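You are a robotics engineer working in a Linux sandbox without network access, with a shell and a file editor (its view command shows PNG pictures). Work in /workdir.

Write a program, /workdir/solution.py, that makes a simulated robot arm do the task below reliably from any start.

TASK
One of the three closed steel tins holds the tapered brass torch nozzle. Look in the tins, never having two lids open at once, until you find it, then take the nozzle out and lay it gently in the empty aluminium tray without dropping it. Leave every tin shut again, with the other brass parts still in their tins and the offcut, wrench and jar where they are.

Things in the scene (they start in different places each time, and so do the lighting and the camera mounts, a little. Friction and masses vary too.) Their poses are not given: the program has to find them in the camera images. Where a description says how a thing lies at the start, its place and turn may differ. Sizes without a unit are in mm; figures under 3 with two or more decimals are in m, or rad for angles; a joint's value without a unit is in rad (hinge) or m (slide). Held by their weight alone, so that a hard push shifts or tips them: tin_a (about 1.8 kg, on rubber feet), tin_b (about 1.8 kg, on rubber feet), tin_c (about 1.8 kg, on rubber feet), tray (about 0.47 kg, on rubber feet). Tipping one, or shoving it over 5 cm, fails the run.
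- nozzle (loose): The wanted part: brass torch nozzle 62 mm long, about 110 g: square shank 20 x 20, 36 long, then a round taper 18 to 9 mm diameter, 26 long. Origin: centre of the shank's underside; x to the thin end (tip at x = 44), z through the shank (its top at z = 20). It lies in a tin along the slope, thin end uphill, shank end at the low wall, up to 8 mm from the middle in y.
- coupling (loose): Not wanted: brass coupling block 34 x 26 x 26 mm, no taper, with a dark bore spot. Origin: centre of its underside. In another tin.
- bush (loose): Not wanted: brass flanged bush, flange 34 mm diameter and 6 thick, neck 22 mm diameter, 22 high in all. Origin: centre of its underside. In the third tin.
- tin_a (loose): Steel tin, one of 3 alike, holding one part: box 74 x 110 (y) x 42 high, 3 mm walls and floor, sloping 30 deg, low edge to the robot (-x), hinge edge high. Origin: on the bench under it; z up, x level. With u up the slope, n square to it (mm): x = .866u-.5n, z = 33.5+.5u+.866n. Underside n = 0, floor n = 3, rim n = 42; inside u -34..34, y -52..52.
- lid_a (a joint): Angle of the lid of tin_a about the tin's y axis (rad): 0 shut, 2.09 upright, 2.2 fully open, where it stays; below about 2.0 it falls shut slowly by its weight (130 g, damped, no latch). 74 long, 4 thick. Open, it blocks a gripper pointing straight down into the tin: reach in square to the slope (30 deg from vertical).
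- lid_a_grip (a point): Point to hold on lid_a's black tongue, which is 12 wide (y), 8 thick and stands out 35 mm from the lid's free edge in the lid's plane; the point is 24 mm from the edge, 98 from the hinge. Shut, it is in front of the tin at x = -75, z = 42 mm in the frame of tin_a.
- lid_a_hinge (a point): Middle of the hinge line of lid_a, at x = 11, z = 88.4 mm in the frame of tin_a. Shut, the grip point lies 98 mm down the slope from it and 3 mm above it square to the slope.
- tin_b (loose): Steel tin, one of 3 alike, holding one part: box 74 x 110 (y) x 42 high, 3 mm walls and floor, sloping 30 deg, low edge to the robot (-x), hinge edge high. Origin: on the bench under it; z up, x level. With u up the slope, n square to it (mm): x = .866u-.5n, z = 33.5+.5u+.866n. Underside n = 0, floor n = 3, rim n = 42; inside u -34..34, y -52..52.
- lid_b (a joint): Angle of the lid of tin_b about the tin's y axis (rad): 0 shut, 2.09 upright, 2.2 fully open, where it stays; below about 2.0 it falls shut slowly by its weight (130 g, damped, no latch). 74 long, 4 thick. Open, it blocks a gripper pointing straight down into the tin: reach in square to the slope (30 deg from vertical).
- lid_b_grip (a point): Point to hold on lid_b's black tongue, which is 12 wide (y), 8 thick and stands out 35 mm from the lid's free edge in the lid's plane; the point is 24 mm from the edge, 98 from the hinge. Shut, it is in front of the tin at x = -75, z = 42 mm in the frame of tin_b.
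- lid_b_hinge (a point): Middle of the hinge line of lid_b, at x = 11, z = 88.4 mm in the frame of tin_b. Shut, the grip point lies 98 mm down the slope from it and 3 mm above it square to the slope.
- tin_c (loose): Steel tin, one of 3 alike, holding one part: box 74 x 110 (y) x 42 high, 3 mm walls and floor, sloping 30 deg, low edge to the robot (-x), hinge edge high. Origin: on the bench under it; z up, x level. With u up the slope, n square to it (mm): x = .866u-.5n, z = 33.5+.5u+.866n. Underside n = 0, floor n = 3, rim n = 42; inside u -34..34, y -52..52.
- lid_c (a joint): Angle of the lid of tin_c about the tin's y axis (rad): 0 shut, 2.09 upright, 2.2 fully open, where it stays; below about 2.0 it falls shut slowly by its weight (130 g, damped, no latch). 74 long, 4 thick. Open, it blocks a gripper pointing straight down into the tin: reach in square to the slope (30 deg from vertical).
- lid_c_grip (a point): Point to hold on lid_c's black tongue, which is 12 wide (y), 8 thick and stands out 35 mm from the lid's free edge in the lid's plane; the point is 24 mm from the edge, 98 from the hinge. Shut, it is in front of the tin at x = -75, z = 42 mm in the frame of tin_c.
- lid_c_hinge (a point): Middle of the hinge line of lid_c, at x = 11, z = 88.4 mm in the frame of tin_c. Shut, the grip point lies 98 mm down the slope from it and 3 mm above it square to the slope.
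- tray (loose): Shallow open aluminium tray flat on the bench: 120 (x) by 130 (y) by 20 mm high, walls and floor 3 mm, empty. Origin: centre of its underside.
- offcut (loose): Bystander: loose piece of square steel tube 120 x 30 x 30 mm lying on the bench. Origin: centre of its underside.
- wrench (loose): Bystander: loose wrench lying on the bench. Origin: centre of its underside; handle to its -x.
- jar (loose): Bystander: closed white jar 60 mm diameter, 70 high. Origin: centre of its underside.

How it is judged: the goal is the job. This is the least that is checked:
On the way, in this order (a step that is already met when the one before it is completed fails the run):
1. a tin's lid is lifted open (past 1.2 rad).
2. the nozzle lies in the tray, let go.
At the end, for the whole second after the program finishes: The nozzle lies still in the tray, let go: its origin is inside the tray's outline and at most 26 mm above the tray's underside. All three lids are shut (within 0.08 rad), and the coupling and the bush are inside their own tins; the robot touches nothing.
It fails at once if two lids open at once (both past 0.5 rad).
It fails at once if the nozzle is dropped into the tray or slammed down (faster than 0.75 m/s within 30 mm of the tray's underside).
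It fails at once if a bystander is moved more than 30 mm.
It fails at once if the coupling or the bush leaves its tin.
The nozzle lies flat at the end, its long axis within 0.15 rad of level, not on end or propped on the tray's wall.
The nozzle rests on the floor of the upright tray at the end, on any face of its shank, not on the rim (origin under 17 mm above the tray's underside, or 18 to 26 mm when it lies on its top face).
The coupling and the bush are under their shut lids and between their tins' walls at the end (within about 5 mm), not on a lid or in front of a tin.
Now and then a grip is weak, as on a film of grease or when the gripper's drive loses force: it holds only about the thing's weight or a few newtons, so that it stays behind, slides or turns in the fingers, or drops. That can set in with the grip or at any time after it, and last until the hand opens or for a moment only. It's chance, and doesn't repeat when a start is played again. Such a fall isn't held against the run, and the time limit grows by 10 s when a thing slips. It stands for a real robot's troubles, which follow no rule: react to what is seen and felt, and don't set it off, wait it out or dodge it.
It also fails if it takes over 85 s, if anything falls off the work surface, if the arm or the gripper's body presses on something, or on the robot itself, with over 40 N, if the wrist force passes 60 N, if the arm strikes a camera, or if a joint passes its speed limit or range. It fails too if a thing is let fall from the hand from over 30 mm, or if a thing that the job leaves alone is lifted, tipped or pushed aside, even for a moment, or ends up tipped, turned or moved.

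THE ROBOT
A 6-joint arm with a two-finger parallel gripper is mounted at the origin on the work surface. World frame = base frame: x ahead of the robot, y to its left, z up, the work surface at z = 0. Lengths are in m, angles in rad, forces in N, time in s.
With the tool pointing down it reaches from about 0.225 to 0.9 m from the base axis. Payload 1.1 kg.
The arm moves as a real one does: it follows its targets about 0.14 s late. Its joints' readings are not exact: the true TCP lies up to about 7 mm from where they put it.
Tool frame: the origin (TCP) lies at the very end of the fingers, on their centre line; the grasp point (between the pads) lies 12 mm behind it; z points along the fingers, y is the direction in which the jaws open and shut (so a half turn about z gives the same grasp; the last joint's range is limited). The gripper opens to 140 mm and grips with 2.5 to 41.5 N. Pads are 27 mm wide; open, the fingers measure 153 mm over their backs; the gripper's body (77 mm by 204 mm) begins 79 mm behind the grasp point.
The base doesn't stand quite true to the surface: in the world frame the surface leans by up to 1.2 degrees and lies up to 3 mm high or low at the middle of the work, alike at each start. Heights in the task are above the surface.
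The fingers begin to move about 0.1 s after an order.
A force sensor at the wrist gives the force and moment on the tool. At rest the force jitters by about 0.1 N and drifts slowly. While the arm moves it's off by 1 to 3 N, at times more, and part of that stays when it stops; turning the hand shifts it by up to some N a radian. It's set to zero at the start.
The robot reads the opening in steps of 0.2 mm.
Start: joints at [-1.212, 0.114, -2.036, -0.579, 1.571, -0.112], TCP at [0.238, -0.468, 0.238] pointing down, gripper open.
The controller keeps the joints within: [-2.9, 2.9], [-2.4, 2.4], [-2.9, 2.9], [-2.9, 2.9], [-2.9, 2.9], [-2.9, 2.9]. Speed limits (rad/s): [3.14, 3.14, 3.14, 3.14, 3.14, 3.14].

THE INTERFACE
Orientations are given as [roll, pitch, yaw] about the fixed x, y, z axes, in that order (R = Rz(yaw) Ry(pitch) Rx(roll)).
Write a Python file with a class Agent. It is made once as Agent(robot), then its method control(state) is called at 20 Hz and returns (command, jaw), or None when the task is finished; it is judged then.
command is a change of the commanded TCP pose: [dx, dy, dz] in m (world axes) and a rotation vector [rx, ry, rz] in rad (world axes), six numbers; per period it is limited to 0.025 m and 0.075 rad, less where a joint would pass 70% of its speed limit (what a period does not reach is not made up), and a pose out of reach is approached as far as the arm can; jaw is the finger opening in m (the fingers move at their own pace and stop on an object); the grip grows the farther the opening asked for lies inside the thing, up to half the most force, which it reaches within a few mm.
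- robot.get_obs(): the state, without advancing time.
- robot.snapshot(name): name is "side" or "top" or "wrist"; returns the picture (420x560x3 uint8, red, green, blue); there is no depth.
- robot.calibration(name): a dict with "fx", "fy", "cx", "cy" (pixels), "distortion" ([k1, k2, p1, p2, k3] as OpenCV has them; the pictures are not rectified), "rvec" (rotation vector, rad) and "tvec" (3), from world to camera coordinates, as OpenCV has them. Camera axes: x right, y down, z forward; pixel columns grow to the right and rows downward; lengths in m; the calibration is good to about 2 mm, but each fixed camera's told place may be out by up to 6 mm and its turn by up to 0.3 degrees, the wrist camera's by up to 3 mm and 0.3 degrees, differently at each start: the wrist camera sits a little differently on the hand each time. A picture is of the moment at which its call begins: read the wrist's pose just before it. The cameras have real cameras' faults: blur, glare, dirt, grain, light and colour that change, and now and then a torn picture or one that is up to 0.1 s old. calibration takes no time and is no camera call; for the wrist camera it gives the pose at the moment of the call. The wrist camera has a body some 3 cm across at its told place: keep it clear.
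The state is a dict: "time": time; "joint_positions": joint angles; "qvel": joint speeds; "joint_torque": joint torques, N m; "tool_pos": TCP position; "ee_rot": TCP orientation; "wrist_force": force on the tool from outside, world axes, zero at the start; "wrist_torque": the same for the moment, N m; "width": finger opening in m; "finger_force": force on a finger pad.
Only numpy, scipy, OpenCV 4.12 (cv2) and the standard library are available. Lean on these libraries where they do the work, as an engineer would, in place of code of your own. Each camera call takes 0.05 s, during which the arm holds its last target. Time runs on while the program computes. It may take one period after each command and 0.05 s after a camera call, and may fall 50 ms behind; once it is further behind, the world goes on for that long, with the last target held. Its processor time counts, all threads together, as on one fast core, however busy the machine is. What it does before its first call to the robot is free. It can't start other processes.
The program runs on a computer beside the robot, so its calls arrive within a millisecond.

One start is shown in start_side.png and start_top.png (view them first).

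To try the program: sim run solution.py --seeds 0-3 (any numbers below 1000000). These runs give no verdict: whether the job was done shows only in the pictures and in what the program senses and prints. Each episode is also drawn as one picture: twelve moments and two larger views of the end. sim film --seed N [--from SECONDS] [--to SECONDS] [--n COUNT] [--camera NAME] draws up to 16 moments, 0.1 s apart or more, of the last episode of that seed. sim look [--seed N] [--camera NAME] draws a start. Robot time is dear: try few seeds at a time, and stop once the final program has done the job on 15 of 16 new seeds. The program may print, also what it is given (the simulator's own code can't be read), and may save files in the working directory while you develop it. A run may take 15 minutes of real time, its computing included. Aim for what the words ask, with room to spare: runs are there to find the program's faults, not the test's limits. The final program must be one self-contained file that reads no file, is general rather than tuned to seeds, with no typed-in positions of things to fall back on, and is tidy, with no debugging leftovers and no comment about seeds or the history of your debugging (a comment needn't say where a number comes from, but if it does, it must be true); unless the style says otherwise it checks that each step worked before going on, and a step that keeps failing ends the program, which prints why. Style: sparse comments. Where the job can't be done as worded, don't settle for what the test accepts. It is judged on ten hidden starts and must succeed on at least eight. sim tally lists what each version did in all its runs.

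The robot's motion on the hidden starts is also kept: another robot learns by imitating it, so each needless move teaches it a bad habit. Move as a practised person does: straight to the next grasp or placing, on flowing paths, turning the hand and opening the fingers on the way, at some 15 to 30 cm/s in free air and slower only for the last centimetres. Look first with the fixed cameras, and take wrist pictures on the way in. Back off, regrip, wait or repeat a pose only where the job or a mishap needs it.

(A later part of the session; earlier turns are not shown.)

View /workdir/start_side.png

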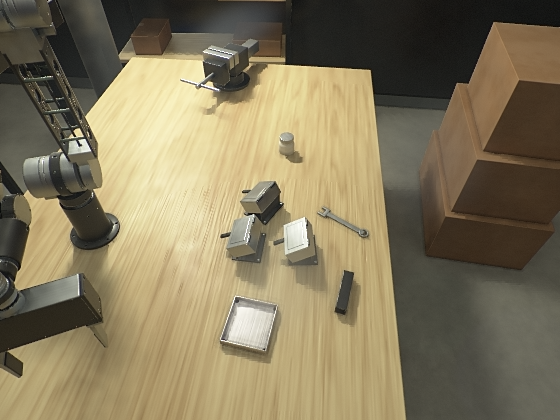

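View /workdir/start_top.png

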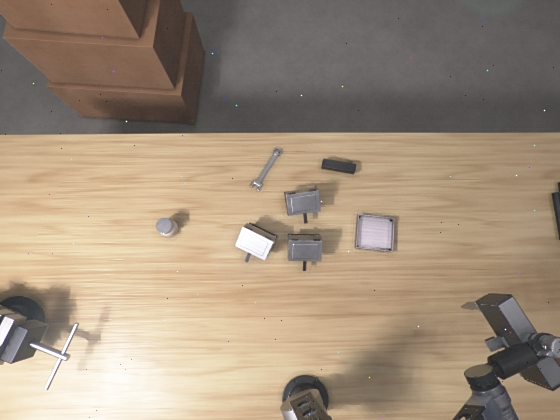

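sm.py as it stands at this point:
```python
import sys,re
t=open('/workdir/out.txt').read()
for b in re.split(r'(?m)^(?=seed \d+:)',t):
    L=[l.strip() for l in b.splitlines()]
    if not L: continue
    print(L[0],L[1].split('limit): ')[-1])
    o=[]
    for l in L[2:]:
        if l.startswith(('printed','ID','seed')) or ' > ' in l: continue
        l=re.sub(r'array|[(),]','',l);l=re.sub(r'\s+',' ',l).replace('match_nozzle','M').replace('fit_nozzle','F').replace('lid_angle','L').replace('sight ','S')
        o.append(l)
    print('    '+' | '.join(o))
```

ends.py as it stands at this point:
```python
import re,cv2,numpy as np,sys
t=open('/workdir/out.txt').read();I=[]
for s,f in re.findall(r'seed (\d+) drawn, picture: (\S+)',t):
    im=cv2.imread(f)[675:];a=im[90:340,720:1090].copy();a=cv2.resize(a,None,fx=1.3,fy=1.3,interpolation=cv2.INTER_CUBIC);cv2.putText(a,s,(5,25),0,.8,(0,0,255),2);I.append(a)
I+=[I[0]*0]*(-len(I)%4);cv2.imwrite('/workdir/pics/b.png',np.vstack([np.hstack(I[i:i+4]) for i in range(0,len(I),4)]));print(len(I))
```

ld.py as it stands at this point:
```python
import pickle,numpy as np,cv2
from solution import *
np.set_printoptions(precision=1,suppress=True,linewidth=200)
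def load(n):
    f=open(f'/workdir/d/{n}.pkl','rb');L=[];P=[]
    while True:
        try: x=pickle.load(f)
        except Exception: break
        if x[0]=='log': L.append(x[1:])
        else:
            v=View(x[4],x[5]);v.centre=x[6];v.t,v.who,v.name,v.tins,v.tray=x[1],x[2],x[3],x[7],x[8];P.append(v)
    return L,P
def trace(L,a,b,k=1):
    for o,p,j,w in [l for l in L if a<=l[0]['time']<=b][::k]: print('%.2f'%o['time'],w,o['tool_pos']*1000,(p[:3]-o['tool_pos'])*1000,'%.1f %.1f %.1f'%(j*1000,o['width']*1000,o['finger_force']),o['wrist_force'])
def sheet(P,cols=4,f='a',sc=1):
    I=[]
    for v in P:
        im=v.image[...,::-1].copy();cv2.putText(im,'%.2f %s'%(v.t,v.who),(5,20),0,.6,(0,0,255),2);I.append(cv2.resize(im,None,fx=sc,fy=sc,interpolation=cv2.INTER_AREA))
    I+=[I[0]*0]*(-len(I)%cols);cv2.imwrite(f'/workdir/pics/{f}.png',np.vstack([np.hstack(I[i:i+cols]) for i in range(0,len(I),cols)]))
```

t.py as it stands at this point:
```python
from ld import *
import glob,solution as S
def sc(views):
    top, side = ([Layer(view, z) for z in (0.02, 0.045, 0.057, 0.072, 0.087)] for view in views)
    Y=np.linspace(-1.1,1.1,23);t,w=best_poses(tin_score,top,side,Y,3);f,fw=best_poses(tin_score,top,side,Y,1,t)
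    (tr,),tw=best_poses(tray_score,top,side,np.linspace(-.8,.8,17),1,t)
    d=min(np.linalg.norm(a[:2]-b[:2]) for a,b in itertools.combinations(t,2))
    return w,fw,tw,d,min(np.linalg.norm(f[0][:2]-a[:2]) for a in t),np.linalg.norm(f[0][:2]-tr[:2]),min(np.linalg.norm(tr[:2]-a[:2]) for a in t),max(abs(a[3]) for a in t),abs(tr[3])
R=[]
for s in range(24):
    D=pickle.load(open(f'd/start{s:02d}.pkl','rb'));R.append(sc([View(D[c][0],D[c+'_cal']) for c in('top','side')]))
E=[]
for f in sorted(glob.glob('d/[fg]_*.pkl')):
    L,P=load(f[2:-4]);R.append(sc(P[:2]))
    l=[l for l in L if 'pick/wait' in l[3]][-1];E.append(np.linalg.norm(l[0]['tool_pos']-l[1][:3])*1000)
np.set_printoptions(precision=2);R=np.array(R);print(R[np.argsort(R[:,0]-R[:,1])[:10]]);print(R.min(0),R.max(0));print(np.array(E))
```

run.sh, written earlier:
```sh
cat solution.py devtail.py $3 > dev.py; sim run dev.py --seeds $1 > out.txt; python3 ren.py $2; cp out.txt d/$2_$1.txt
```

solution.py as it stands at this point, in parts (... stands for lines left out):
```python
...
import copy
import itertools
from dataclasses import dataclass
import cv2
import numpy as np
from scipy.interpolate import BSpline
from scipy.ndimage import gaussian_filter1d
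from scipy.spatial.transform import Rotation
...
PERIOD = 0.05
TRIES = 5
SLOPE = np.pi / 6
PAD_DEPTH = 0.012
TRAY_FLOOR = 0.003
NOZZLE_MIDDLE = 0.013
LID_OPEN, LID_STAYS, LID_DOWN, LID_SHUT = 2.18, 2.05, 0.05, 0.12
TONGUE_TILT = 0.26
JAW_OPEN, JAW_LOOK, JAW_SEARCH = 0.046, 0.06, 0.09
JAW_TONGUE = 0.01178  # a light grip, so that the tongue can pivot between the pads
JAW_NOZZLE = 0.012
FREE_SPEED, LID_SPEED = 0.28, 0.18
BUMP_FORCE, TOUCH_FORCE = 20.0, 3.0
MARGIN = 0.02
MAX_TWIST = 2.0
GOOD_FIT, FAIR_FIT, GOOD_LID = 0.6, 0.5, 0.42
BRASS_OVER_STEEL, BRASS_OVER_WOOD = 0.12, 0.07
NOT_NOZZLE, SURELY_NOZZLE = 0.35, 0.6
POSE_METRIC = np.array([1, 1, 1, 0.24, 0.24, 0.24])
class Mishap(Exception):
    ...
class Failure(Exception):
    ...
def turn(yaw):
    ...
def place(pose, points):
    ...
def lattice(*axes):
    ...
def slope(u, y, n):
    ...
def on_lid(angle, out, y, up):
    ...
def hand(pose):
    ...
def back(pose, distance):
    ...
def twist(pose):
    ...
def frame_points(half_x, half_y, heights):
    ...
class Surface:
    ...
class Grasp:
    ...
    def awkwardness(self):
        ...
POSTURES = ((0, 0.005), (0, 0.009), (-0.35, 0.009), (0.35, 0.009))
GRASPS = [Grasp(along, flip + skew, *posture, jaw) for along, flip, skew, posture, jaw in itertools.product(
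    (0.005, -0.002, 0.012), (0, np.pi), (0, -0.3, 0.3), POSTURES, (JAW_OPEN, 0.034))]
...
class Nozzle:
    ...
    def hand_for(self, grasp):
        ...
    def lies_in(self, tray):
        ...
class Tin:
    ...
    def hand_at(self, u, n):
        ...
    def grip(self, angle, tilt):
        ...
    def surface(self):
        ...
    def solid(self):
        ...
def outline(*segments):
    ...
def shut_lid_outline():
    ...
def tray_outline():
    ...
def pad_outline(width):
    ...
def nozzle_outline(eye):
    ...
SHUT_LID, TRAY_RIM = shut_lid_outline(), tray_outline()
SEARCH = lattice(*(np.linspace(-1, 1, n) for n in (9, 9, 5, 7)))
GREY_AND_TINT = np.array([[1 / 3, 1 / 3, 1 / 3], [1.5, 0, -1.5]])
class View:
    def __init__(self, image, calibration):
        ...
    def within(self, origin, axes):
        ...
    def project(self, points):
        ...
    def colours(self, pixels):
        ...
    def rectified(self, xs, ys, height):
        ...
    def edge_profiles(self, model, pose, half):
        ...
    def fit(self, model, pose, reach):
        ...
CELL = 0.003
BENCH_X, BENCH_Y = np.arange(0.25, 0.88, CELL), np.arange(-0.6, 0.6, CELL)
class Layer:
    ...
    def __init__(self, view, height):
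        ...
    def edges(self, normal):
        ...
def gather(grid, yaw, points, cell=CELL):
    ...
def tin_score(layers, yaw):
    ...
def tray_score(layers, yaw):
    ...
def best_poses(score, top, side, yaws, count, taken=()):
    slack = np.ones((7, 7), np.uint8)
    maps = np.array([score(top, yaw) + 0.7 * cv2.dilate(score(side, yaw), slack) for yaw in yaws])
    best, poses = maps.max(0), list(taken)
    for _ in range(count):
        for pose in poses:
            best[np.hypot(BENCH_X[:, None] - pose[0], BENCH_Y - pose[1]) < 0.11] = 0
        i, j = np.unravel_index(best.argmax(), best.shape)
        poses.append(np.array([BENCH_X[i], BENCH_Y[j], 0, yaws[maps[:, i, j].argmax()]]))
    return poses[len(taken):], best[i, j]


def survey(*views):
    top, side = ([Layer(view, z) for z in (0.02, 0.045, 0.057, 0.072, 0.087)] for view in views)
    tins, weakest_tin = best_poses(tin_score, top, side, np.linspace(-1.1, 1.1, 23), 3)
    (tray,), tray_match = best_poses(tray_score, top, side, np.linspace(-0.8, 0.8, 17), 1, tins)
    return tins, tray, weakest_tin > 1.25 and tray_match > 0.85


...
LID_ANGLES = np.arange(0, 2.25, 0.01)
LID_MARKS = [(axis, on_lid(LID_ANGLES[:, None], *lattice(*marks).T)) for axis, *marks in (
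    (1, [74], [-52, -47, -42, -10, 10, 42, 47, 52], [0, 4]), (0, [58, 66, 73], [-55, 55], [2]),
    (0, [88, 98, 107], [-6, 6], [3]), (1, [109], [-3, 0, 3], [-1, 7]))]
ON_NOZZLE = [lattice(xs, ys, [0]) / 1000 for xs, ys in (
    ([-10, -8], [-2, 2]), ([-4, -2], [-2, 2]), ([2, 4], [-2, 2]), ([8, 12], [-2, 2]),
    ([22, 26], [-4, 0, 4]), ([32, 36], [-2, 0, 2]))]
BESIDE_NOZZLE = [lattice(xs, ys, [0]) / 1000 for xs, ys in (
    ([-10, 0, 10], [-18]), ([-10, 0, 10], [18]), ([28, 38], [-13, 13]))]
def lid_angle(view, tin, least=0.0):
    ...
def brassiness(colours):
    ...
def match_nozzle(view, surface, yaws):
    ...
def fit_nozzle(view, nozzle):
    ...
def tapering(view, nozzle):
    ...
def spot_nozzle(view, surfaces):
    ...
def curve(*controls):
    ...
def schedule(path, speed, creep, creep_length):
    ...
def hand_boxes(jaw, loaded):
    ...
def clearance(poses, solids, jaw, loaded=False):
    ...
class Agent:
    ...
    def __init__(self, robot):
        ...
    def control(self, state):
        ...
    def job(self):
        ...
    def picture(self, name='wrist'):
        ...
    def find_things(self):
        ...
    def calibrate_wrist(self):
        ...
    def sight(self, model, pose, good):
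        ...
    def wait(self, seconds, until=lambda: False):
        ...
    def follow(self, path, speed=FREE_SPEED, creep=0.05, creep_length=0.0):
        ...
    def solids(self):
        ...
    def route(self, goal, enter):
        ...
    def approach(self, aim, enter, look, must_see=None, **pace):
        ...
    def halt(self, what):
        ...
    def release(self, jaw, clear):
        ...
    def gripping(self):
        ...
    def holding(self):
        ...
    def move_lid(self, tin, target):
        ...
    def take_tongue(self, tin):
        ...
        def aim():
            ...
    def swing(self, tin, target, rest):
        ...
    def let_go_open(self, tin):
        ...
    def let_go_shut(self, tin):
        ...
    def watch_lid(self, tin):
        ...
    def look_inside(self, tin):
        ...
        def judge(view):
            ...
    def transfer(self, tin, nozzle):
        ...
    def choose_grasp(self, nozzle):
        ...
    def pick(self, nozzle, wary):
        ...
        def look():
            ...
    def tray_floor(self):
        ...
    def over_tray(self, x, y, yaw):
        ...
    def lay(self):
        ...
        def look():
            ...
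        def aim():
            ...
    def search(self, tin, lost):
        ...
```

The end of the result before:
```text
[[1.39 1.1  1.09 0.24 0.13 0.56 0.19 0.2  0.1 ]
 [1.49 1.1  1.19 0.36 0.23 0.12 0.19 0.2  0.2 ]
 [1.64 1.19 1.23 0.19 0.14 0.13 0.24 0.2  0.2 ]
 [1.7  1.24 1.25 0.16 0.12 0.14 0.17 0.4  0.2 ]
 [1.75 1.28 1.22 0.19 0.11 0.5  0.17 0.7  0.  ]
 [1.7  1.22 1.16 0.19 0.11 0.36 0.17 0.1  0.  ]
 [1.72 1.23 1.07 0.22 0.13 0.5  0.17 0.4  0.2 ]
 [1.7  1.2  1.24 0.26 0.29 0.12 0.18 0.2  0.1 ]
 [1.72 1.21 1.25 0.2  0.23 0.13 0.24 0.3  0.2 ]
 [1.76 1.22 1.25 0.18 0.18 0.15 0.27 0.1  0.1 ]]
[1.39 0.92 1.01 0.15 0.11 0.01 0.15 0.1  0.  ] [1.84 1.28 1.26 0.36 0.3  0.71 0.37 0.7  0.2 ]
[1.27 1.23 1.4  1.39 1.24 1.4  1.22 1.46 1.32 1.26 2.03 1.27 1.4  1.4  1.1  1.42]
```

```bash
cd /workdir; sed -i 's/BENCH_Y - pose\[1\]) < 0.11\]/BENCH_Y - pose[1]) < 0.125]/; s/weakest_tin > 1.25/weakest_tin > 1.2/' solution.py; cat > inj.py <<'E'

_Dev=Agent
class Agent(_Dev):
    def control(s,o):
        r=super().control(o)
        if r is None: return r
        w=s.where();F=s.__dict__.setdefault('F',list(PLAN[int(abs(s.robot.calibration('top')['tvec'][0])*1e7%1e6)]))
        if F:
            key,delay,dur,jaw=F[0]
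            if key in w: s.__dict__.setdefault('t0',o['time'])
            if 't0' in s.__dict__ and o['time']>=s.t0+delay:
                s.__dict__.setdefault('t1',o['time'])
                if o['time']<s.t1+dur and r[1]<.02:
                    if key=='lay' or o['time']==s.t1: s.note('INJ',key,round(o['finger_force'],1))
                    return r[0],jaw
                F.pop(0);del s.t0,s.t1
        return r
PLAN={367554:[('swing',.2,2,.012),('lay',.5,.5,.01998)],176161:[('swing',1.0,2,.01203),('lay',.9,.35,.02)],621451:[('lay',.1,.6,.01997),('swing',.1,2,.01201)],853814:[('lay',1.2,.3,.0201)]}
E
bash run.sh 1-4 h inj.py; python3 sm.py | sed -E 's/[0-9.]+ M \[[^]]*\] -?0\.0[0-5]? [0-9.]+ \| //g; s/ \| [0-9.]+ INJ lay/,/g'; python3 ends.py
cat > t.py <<'E'
from ld import *
Q=[]
for s in (1,2,3,4):
    L,P=load(f'h_{s}');i=[k for k,v in enumerate(P) if v.who in('lay','search')][0];Q+=P[i-1:i+1]
sheet(Q,4,sc=.85)
E
python3 t.py
```

View /workdir/pics/a.png

```text
seed 1: ran (18.97 s, 0.17 s of it while the program computed) {'wrist_N': 5.52, 'joint_speed': 0.28}
    2.33 STrue [ 2. -12.7 -1.4 -49.1] | 2.52 STrue [ 2.2 0.9 1.7 -1.2] | 3.62 INJ swing 8.4 | 5.42 L 2.02 | 7.22 L 2.2 | 7.22 M [ -2. 2. 0. -100.] 0.56 0.66 | 7.22 grasp [0.005 0. 0. 0.005 0.046] | 7.83 F [-4.1 -3.2 0. 6.5] 0.86 | 8.07 F [-8.1 -3.5 0. -6.9] 0.72, 20.7, 20.7, 20.7, 6.9, 0.9, 0.8, 0.8, 0.8, 0.8, 0.8 | 10.88 STrue [ 7. 4.1 0.5 -27.7] | 11.18 STrue [-0.1 1.4 -0.5 -2.8] | 12.32 M [-16. -4. 0. 175.] 0.61 0.38 | 12.32 F [-14.6 -1.7 -0. 80.4] 1.0 | 12.32 F [ 4.8 1.9 -0. 3436.5] 0.51 | Done: the nozzle is in the tray and the tins are shut
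seed 2: ran (23.87 s, 0.52 s of it while the program computed) {'wrist_N': 10.36, 'joint_speed': 0.48}
    2.09 STrue [ -1.4 -0.1 -0.1 -26.2] | 2.34 STrue [ -3.7 -4.6 0. -16.1] | 4.34 INJ swing 7.7 | 5.29 L 2.14 | 5.29 M [ 0. -4. 0. 100.] 0.51 0.59 | 5.29 grasp [0.005 0. 0. 0.005 0.046] | 5.89 F [ -2.3 -4.1 0. -14.7] 0.95 | 6.14 F [ -2. -3.8 -0. -14.9] 0.93, 20.7, 20.7, 20.7, 6.4, 0.1, 0.0, 0.0 | 8.34 STrue [ 3.9 -1.6 0.3 39.3] | Mishap: the nozzle slipped out of the fingers | 10.09 M [ -4. -44. 0. 2967.] 0.1 0.18 | 10.09 M [ -24. 94. 0. 2094.] 0.07 0.05 | 10.09 M [ -6. -44. 0. 2967.] 0.1 0.18 | 10.09 M [ -24. 94. 0. 2094.] 0.07 0.05 | 12.09 M [ 34. 20. 0. 1745.] 0.12 0.32 | 12.09 M [ -26. 102. 0. 1920.] 0.19 0.09 | 12.09 F [ -28.6 95.4 0. 1799.2] 0.65 | 12.09 F [ -37. 117.5 0. 5169.6] 0.51 | 12.09 grasp [ 0.005 3.142 -0.35 0.009 0.046] | 12.09 grasp [ 0.005 3.142 -0.35 0.009 0.046] | 13.52 F [ -30.6 106.2 0. 1718.3] 0.84 | 13.82 F [ -30.3 106.2 0. 1733.8] 0.86 | 16.22 STrue [ 1.1 -2.1 0.1 -8.3] | 16.52 STrue [-0.2 0.5 -0.1 -1.1] | 17.57 M [ 4. -12. 0. 1745.] 0.47 0.4 | 17.57 F [ 1.5 -3.5 0. 1725.2] 0.63 | 17.57 F [ -2.5 15.2 -0. 4961.8] 0.42 | Done: the nozzle is in the tray and the tins are shut
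seed 3: ran (16.13 s, 0.18 s of it while the program computed) {'wrist_N': 5.89, 'joint_speed': 0.49}
    2.28 STrue [ 0.7 6. 1. 32.2] | 2.48 STrue [-0.1 -2.2 -0.9 -2.8] | 5.43 L 2.14 | 5.43 M [ -2. 2. 0. -100.] 0.63 0.7 | 5.43 grasp [0.005 0. 0. 0.005 0.046] | 6.03 F [ -7.8 -2. 0. -25. ] 0.77 | 6.28 F [ -1.6 -2.9 -0. -14.2] 0.88, 20.7, 20.7, 20.7, 7.1, 0.9, 1.0, 1.0, 1.0, 1.0, 1.0, 1.0, 1.0 | 8.68 STrue [ 0.7 1.5 0. -24.7] | 9.03 STrue [-1.1 0.5 0. -1.1] | 10.03 M [ -14. 10. 0. -524.] 0.63 0.41 | 10.03 F [ -12.7 4.9 -0. -456. ] 0.84 | 10.03 F [ 4.8 -6.8 0. 2502.8] 0.53 | 12.58 INJ swing 6.1 | Done: the nozzle is in the tray and the tins are shut
seed 4: ran (16.46 s, 0.31 s of it while the program computed) {'wrist_N': 9.62, 'joint_speed': 0.4}
    2.29 STrue [ 5. -8.4 -0.2 -34.4] | 2.54 STrue [-0.6 -2.5 0.3 -7.6] | 5.54 L 2.15 | 5.54 M [ -2. 6. 0. -100.] 0.67 0.79 | 5.54 grasp [0.005 0. 0. 0.005 0.046] | 6.14 F [ -8.9 2.6 0. -22.6] 0.72 | 6.39 F [ -1.7 1.8 -0. -14.6] 0.88, 20.7, 20.8, 20.8, 4.9, 0.0 | 8.59 STrue [ 5.5 5. 0.6 -61.2], 0.0 | 8.89 STrue [ 2.9 -0. -0.5 0.8] | Mishap: the nozzle slipped out of the fingers | 10.79 M [ 28. -38. 0. 698.] 0.18 0.37 | 10.79 F [ 36.6 -30.6 -0. 483.6] 0.3 | 10.79 F [ 43.5 -24.2 0. 3992.4] 0.44 | 10.79 M [ -28. -36. 0. 1920.] 0.06 0.07 | 10.79 M [ -4. 24. 0. 524.] 0.63 0.38 | 10.79 F [ -2.3 26.2 -0. 535.7] 1.0 | 10.79 F [ 19.4 38.5 -0. 3598.7] 0.42 | 10.79 M [ 36. 34. 0. -2618.] 0.35 0.04 | 10.79 F [ 37.4 32.4 0. -2885.8] 0.6 | 10.79 F [ 14. 24.1 -0. 473.7] 1.0 | Done: the nozzle is in the tray and the tins are shut | 4 run
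4
```

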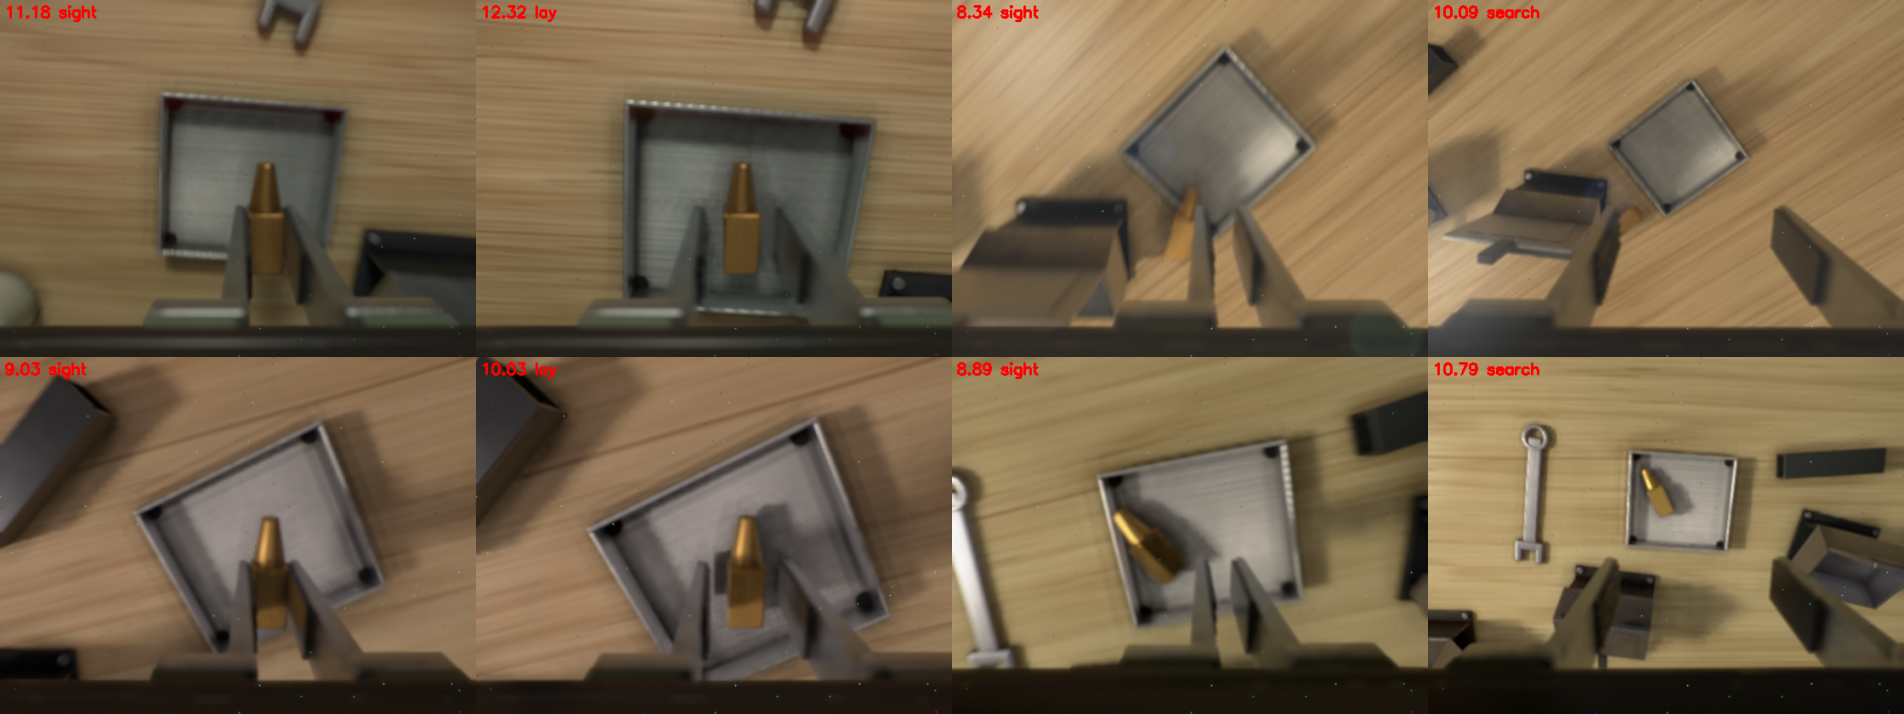

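```bash
cd /workdir; cat > t.py <<'E'
from ld import *
im=np.full((900,1800,3),255,np.uint8)
for row,f in enumerate(('f_107','h_3')):
    L,P=load(f);T=np.array([l[0]['time'] for l in L]);X=np.array([l[0]['tool_pos'] for l in L]);V=np.linalg.norm(np.diff(X,axis=0),axis=1)/np.diff(T);y0=440+450*row
    def pl(a,b,c): cv2.polylines(im,[np.c_[a,b].astype(np.int32)],False,c,1,cv2.LINE_AA)
    for g in (.15,.3): pl([0,1200],[y0-g*1200]*2,(200,200,200))
    pl(T[1:]*40,y0-V*1200,(0,0,200));pl(T*40,y0-X[:,2]*1200,(200,0,0));pl(T*40,y0-np.array([l[0]['width'] for l in L])*1200,(0,150,0))
    pl(1500-X[:,1]*600,y0-X[:,2]*600,(0,0,0));pl(1500-X[:,1]*600,y0-100-X[:,0]*450,(0,100,200))
cv2.imwrite('pics/a.png',im)
E
python3 t.py; sed -n '/^def shut_lid_outline/,/^class Agent/p' solution.py; python3 -m pyflakes solution.py 2>&1 | head; awk 'length>120{print FNR}' solution.py
```

View /workdir/pics/a.png

```text
def shut_lid_outline():
    segments = [(slope(-72, -4, 49), slope(-72, 4, 49), 6), (slope(37, -50, 46), slope(37, 50, 46), 8)]
    for side in (-1, 1):
        segments += [(slope(-35, 55 * side, 46), slope(35, 55 * side, 46), 14),
                     (slope(-37, 10 * side, 46), slope(-37, 53 * side, 46), 8),
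                     (slope(-40, 5.7 * side, 49), slope(-70, 5.7 * side, 49), 8)]
    return outline(*segments)


def tray_outline():
    segments = []
    for side, wall in itertools.product((-1, 1), (0, 0.003)):
        x, y = side * (0.06 - wall), side * (0.065 - wall)
        segments += [((x, -0.055, 0.02), (x, 0.055, 0.02), 10), ((-0.05, y, 0.02), (0.05, y, 0.02), 10)]
    return outline(*segments)


def pad_outline(width):
    segments = []
    for y in (-width / 2, width / 2):
        segments += [((-0.01, y, -0.002), (0.009, y, -0.002), 10), ((-0.0125, y, -0.005), (-0.0125, y, -0.05), 10)]
    return outline(*segments)


def nozzle_outline(eye):
    """The nozzle's silhouette from a point given in its own frame."""
    z = 0 if eye[0] < -0.018 else 0.02
    segments = [((-0.018, -0.008, z), (-0.018, 0.008, z), 6), ((0.044, -0.003, 0.01), (0.044, 0.003, 0.01), 3)]
    for side in (-1, 1):
        z = 0 if side * eye[1] > 0.01 else 0.02
        segments += [((-0.016, side * 0.01, z), (0.016, side * 0.01, z), 10),
                     ((0.022, side * 0.0083, 0.01), (0.042, side * 0.0048, 0.01), 7)]
    return outline(*segments)


SHUT_LID, TRAY_RIM = shut_lid_outline(), tray_outline()


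# Pictures

SEARCH = lattice(*(np.linspace(-1, 1, n) for n in (9, 9, 5, 7)))
GREY_AND_TINT = np.array([[1 / 3, 1 / 3, 1 / 3], [1.5, 0, -1.5]])


class View:
    def __init__(self, image, calibration):
        self.image = image
        self.lens = calibration
        self.rotation = Rotation.from_rotvec(calibration['rvec']).as_matrix()
        self.centre = -self.rotation.T @ calibration['tvec']

    def within(self, origin, axes):
        view = copy.copy(self)
        view.centre, view.rotation = (self.centre - origin) @ axes, self.rotation @ axes
        return view

    def project(self, points):
        lens = self.lens
        q = (points - self.centre) @ self.rotation.T
        x, y = q[..., 0] / q[..., 2], q[..., 1] / q[..., 2]
        k1, k2, p1, p2, k3 = lens['distortion']
        r = np.minimum(x * x + y * y, 1.5)
        gain = 1 + r * (k1 + r * (k2 + r * k3))
        return np.stack([lens['fx'] * (x * gain + 2 * p1 * x * y + p2 * (r + 2 * x * x)) + lens['cx'],
                         lens['fy'] * (y * gain + 2 * p2 * x * y + p1 * (r + 2 * y * y)) + lens['cy']], -1)

    def colours(self, pixels):
        return cv2.remap(self.image, pixels.astype(np.float32), None, cv2.INTER_LINEAR).astype(np.float32) + 12

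    def rectified(self, xs, ys, height):
        return self.colours(self.project(np.stack(np.meshgrid(xs, ys, [height], indexing='ij'), -1)[:, :, 0]))

    def edge_profiles(self, model, pose, half):
        """Edge strength across each model point, and how the points move with the pose."""
        points, tangents = model
        pixels = self.project(place(pose, points))
        along = self.project(place(pose, points + 1e-3 * tangents)) - pixels
        along /= np.linalg.norm(along, axis=1, keepdims=True)
        across = along[:, ::-1] * [1, -1]
        jacobian = np.stack([((self.project(place(pose + step, points)) - pixels) * across).sum(1)
                             for step in np.eye(4) * 1e-4], 1) / 1e-4
        line = pixels[:, None] + np.arange(-half, half + 1)[:, None] * across[:, None]
        colour = sum(self.colours(line + k * along[:, None]) for k in (-1.5, 0, 1.5))
        change = gaussian_filter1d(colour, 1.2, axis=1, order=1) / gaussian_filter1d(colour, 6, axis=1)
        return np.linalg.norm(change @ GREY_AND_TINT.T, axis=2), jacobian

    def fit(self, model, pose, reach):
        """The pose, within about reach of the guess, and the share of model points found on edges."""
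        pose, reach = np.array(pose, float), np.array(reach, float)
        rows = np.arange(len(model[0]))
        for half, blur, share in ((36, 2.0, 1.0), (14, 1.0, 0.3)):
            edges, jacobian = self.edge_profiles(model, pose, half)
            score = gaussian_filter1d(edges / (edges + 0.03), blur, axis=1)
            steps = SEARCH * reach * share
            index = np.clip(steps @ jacobian.T + half + 0.5, 0, 2 * half).astype(int)
            pose += steps[score.take(index + rows * (2 * half + 1)).sum(1).argmax()]
        edges, jacobian = self.edge_profiles(model, pose, 8)
        offsets = np.arange(-7, 8)
        peaks = edges[:, 1:-1] * (edges[:, 1:-1] >= np.maximum(edges[:, :-2], edges[:, 2:]))
        step = np.zeros(4)
        for spread in (2.5, 2, 1.5, 1.5, 1.2, 1.2):
            i = (peaks * np.exp(-0.5 * ((offsets - (jacobian @ step)[:, None]) / spread) ** 2)).argmax(1)
            a, b, c = edges[rows, i], edges[rows, i + 1], edges[rows, i + 2]
            found = offsets[i] + np.clip(0.5 * (a - c) / np.minimum(a - 2 * b + c, -1e-6), -1, 1)
            weighted = jacobian.T * (b / (b + 0.03) / (1 + ((found - jacobian @ step) / (0.5 * spread)) ** 2))
            step = np.linalg.solve(weighted @ jacobian + np.diag(reach ** -2), weighted @ found)
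        return pose + step, np.mean((abs(found - jacobian @ step) < 1.5) & (b > 0.012))


# Survey with the fixed cameras

CELL = 0.003
BENCH_X, BENCH_Y = np.arange(0.25, 0.88, CELL), np.arange(-0.6, 0.6, CELL)


class Layer:
    """A picture redrawn on a level plane over the bench."""

    def __init__(self, view, height):
        both = cv2.transform(np.log(view.rectified(BENCH_X, BENCH_Y, height)), GREY_AND_TINT)
        self.grey = both[..., 0].copy()
        both = cv2.GaussianBlur(both, (0, 0), 0.7)
        dx, dy = cv2.Sobel(both, -1, 0, 1, scale=1 / 8), cv2.Sobel(both, -1, 1, 0, scale=1 / 8)
        self.tensor = [(a * b).sum(2) for a, b in ((dx, dx), (dx, dy), (dy, dy))]

    def edges(self, normal):
        c, s = float(np.cos(normal)), float(np.sin(normal))
        xx, xy, yy = self.tensor
        strength = np.sqrt(np.maximum(xx * (c * c) + xy * (2 * c * s) + yy * (s * s), 0))
        return strength / (strength + 0.06)


def gather(grid, yaw, points, cell=CELL):
    """Mean of the grid under a turned pattern of points, for every place of the pattern."""
    cells = np.rint(points @ turn(yaw).T / cell).astype(int)
    return sum(np.roll(grid, (-i, -j), (0, 1)) for i, j, _ in cells) / len(cells)


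def tin_score(layers, yaw):
    tongue, low, middle, high = layers[1:]
    score = 6 * gather(low.edges(yaw), yaw, slope(-37, [-48, -33, -18, 18, 33, 48], 46))
    score += 4 * gather(high.edges(yaw), yaw, slope(37, [-45, -15, 15, 45], 46))
    for layer, u in ((low, -28), (middle, 0), (high, 28)):
        score += 2 * gather(layer.edges(yaw + np.pi / 2), yaw, slope(u, [-55, 55], 46))
    left, centre, right = (gather(tongue.grey, yaw, slope([-48, -57, -66], y, 46)) for y in (-13, 0, 13))
    return score / 16 + np.clip(np.minimum(left, right) - centre, -0.1, 0.35)


def tray_score(layers, yaw):
    span = np.linspace(-0.05, 0.05, 6)
    ends, flanks = layers[0].edges(yaw), layers[0].edges(yaw + np.pi / 2)
    walls = [gather(ends, yaw, lattice([x], span, [0])) for x in (-0.06, 0.06)]
    walls += [gather(flanks, yaw, lattice(span, [y], [0])) for y in (-0.065, 0.065)]
    return (sum(walls) + 2 * np.min(walls, 0)) / 6


def best_poses(score, top, side, yaws, count, taken=()):
    slack = np.ones((7, 7), np.uint8)
    maps = np.array([score(top, yaw) + 0.7 * cv2.dilate(score(side, yaw), slack) for yaw in yaws])
    best, poses = maps.max(0), list(taken)
    for _ in range(count):
        for pose in poses:
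            best[np.hypot(BENCH_X[:, None] - pose[0], BENCH_Y - pose[1]) < 0.125] = 0
        i, j = np.unravel_index(best.argmax(), best.shape)
        poses.append(np.array([BENCH_X[i], BENCH_Y[j], 0, yaws[maps[:, i, j].argmax()]]))
    return poses[len(taken):], best[i, j]


def survey(*views):
    top, side = ([Layer(view, z) for z in (0.02, 0.045, 0.057, 0.072, 0.087)] for view in views)
    tins, weakest_tin = best_poses(tin_score, top, side, np.linspace(-1.1, 1.1, 23), 3)
    (tray,), tray_match = best_poses(tray_score, top, side, np.linspace(-0.8, 0.8, 17), 1, tins)
    return tins, tray, weakest_tin > 1.2 and tray_match > 0.85


# Lid angle and nozzle

LID_ANGLES = np.arange(0, 2.25, 0.01)
LID_MARKS = [(axis, on_lid(LID_ANGLES[:, None], *lattice(*marks).T)) for axis, *marks in (
    (1, [74], [-52, -47, -42, -10, 10, 42, 47, 52], [0, 4]), (0, [58, 66, 73], [-55, 55], [2]),
    (0, [88, 98, 107], [-6, 6], [3]), (1, [109], [-3, 0, 3], [-1, 7]))]
ON_NOZZLE = [lattice(xs, ys, [0]) / 1000 for xs, ys in (
    ([-10, -8], [-2, 2]), ([-4, -2], [-2, 2]), ([2, 4], [-2, 2]), ([8, 12], [-2, 2]),
    ([22, 26], [-4, 0, 4]), ([32, 36], [-2, 0, 2]))]
BESIDE_NOZZLE = [lattice(xs, ys, [0]) / 1000 for xs, ys in (
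    ([-10, 0, 10], [-18]), ([-10, 0, 10], [18]), ([28, 38], [-13, 13]))]


def lid_angle(view, tin, least=0.0):
    """The lid's angle in a wrist picture taken in line with the tin, or None."""
    both = cv2.transform(np.log(cv2.GaussianBlur(view.image, (0, 0), 1.2).astype(np.float32) + 12), GREY_AND_TINT)
    edges = [cv2.magnitude(*cv2.split(cv2.Sobel(both, -1, 1 - axis, axis, scale=1 / 8))) for axis in (0, 1)]
    edges = [cv2.dilate(edge / (edge + 0.03), None) for edge in edges]
    marks = np.array([cv2.remap(edges[axis], view.project(place(tin.pose, points)).astype(np.float32), None,
                                cv2.INTER_LINEAR).mean(1) for axis, points in LID_MARKS])
    score = (marks.mean(0) + marks.min(0)) / 2 * (LID_ANGLES >= least)
    return LID_ANGLES[score.argmax()] if score.max() > GOOD_LID else None


def brassiness(colours):
    return np.log((colours[..., 0] + colours[..., 1]) / (2 * colours[..., 2]))


def match_nozzle(view, surface, yaws):
    """The best place for the nozzle, how much brassier its weakest part is than its flanks, and the
    same figure for the brassiest thing about."""
    cell, rim = 0.002, 22
    xs, ys = (cell * np.arange(-int(span / cell) - rim, int(span / cell) + rim + 1) for span in surface.span)
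    colours = view.within(surface.origin, surface.axes).rectified(xs, ys, 0.015)
    brass = cv2.blur(brassiness(colours), (2, 2))
    if not surface.walled:
        # A strip of wood between steel things must not pass for brass.
        brass = np.maximum(brass, float(np.median(brassiness(view.image[:340:6, ::6] + 12.0))))
    maps = []
    for yaw in yaws:
        on, beside = (np.array([gather(brass, yaw, points, cell)[rim:-rim, rim:-rim] for points in group])
                      for group in (ON_NOZZLE, BESIDE_NOZZLE))
        maps.append((3 * on.min(0) + on.mean(0)) / 4 - (beside.max(0) + beside.mean(0)) / 2)
    k, i, j = np.unravel_index(np.argmax(maps), np.shape(maps))
    contrast = np.ptp(np.percentile(brass[rim - 6:6 - rim, rim - 7:7 - rim], [15, 95]))
    return Nozzle(surface, np.array([xs[rim + i], ys[rim + j], 0, yaws[k]])), maps[k][i, j], contrast


def fit_nozzle(view, nozzle):
    view = view.within(nozzle.surface.origin, nozzle.surface.axes)
    eye = (view.centre - nozzle.pose[:3]) @ turn(nozzle.pose[3])
    pose, quality = view.fit(nozzle_outline(eye), nozzle.pose, [0.007, 0.006, 0.002, 0.15])
    return pose * [1, 1, 0, 1], quality


def tapering(view, nozzle):
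    """How much wider the brass is at the shank end than at the tip; negative if the pose is end for end."""
    view = view.within(nozzle.surface.origin, nozzle.surface.axes)
    points = place(nozzle.pose, lattice([-0.012, 0.038], [-0.0075, 0.0075], [0.015]))
    shank, tip = brassiness(view.colours(view.project(points).reshape(2, 2, 2))).mean(1)
    return shank - tip


def spot_nozzle(view, surfaces):
    """The nozzle lying any way round on one of the surfaces, or None."""
    found = []
    for surface in surfaces:
        nozzle, brass, _ = match_nozzle(view, surface, np.linspace(-np.pi, np.pi, 36, endpoint=False))
        if brass > (BRASS_OVER_STEEL if surface.walled else BRASS_OVER_WOOD):
            reverse = np.r_[place(nozzle.pose, np.array([2 * NOZZLE_MIDDLE, 0, 0])), nozzle.pose[3] + np.pi]
            for guess in (nozzle.pose, reverse):
                pose, quality = fit_nozzle(view, Nozzle(surface, guess))
                if quality > FAIR_FIT:
                    fitted = Nozzle(surface, pose)
                    found.append((quality + brass + tapering(view, fitted) / 2, fitted))
    return max(found, key=lambda item: item[0])[1] if found else None


# Paths

def curve(*controls):
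    degree = min(3, len(controls) - 1)
    knots = np.r_[[0] * degree, np.linspace(0, 1, len(controls) - degree + 1), [1] * degree]
    return BSpline(knots, np.array(controls), degree)(np.linspace(0, 1, 121))


def schedule(path, speed, creep, creep_length):
    """Time and distance left at each point of a path, slowing for bends and for its end."""
    steps = np.diff(path * POSE_METRIC, axis=0)
    lengths = np.maximum(np.linalg.norm(steps, axis=1), 1e-7)
    left = np.r_[np.cumsum(lengths[::-1])[::-1], 0]
    bend = np.linalg.norm(np.diff(steps / lengths[:, None], axis=0), axis=1) / lengths[1:]
    limit = np.minimum(speed, creep + 4 * np.maximum(left - creep_length, 0))
    limit[1:-1] = np.minimum(limit[1:-1], np.sqrt(1.2 / (bend + 1e-6)))
    limit[[0, -1]] = 0
    for i, length in enumerate(lengths):
        limit[i + 1] = min(limit[i + 1], np.sqrt(limit[i] ** 2 + 1.8 * length))
    for i, length in reversed(list(enumerate(lengths))):
        limit[i] = min(limit[i], np.sqrt(limit[i + 1] ** 2 + 1.6 * length))
    return np.r_[0, np.cumsum(2 * lengths / (limit[1:] + limit[:-1]))], left


def hand_boxes(jaw, loaded):
    """Lower and upper corners, in the tool frame, of body, drive, wrist, camera, fingers and load."""
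    boxes = [((-22, -102, -190), (22, 102, -91)), ((-60, -25, -190), (0, 25, -100)),
             ((-40, -40, -300), (40, 40, -190)), ((20, -36, -195), (91, 4, -153))]
    gap = jaw * 500
    for side, (thickness, reach) in itertools.product((-1, 1), ((8, 0), (16, -45))):
        near, far = sorted((side * gap, side * (gap + thickness)))
        boxes.append(((-14, near, -91), (14, far, reach)))
    if loaded:
        boxes.append(((-40, -gap, -15), (40, gap, 5)))
    return np.array(boxes, np.float32) / 1000


def clearance(poses, solids, jaw, loaded=False):
    """The distance from the hand to the nearest solid point, for each pose."""
    local = (solids - poses[:, None, :3]) @ hand(poses).as_matrix()
    local = np.ascontiguousarray(local.transpose(2, 0, 1), np.float32)
    nearest = np.inf
    for low, high in hand_boxes(jaw, loaded)[..., None, None]:
        outside = np.maximum(np.maximum(low - local, local - high), 0)
        nearest = np.minimum(nearest, (outside ** 2).sum(0).min(1))
    return np.sqrt(nearest)


class Agent:
```

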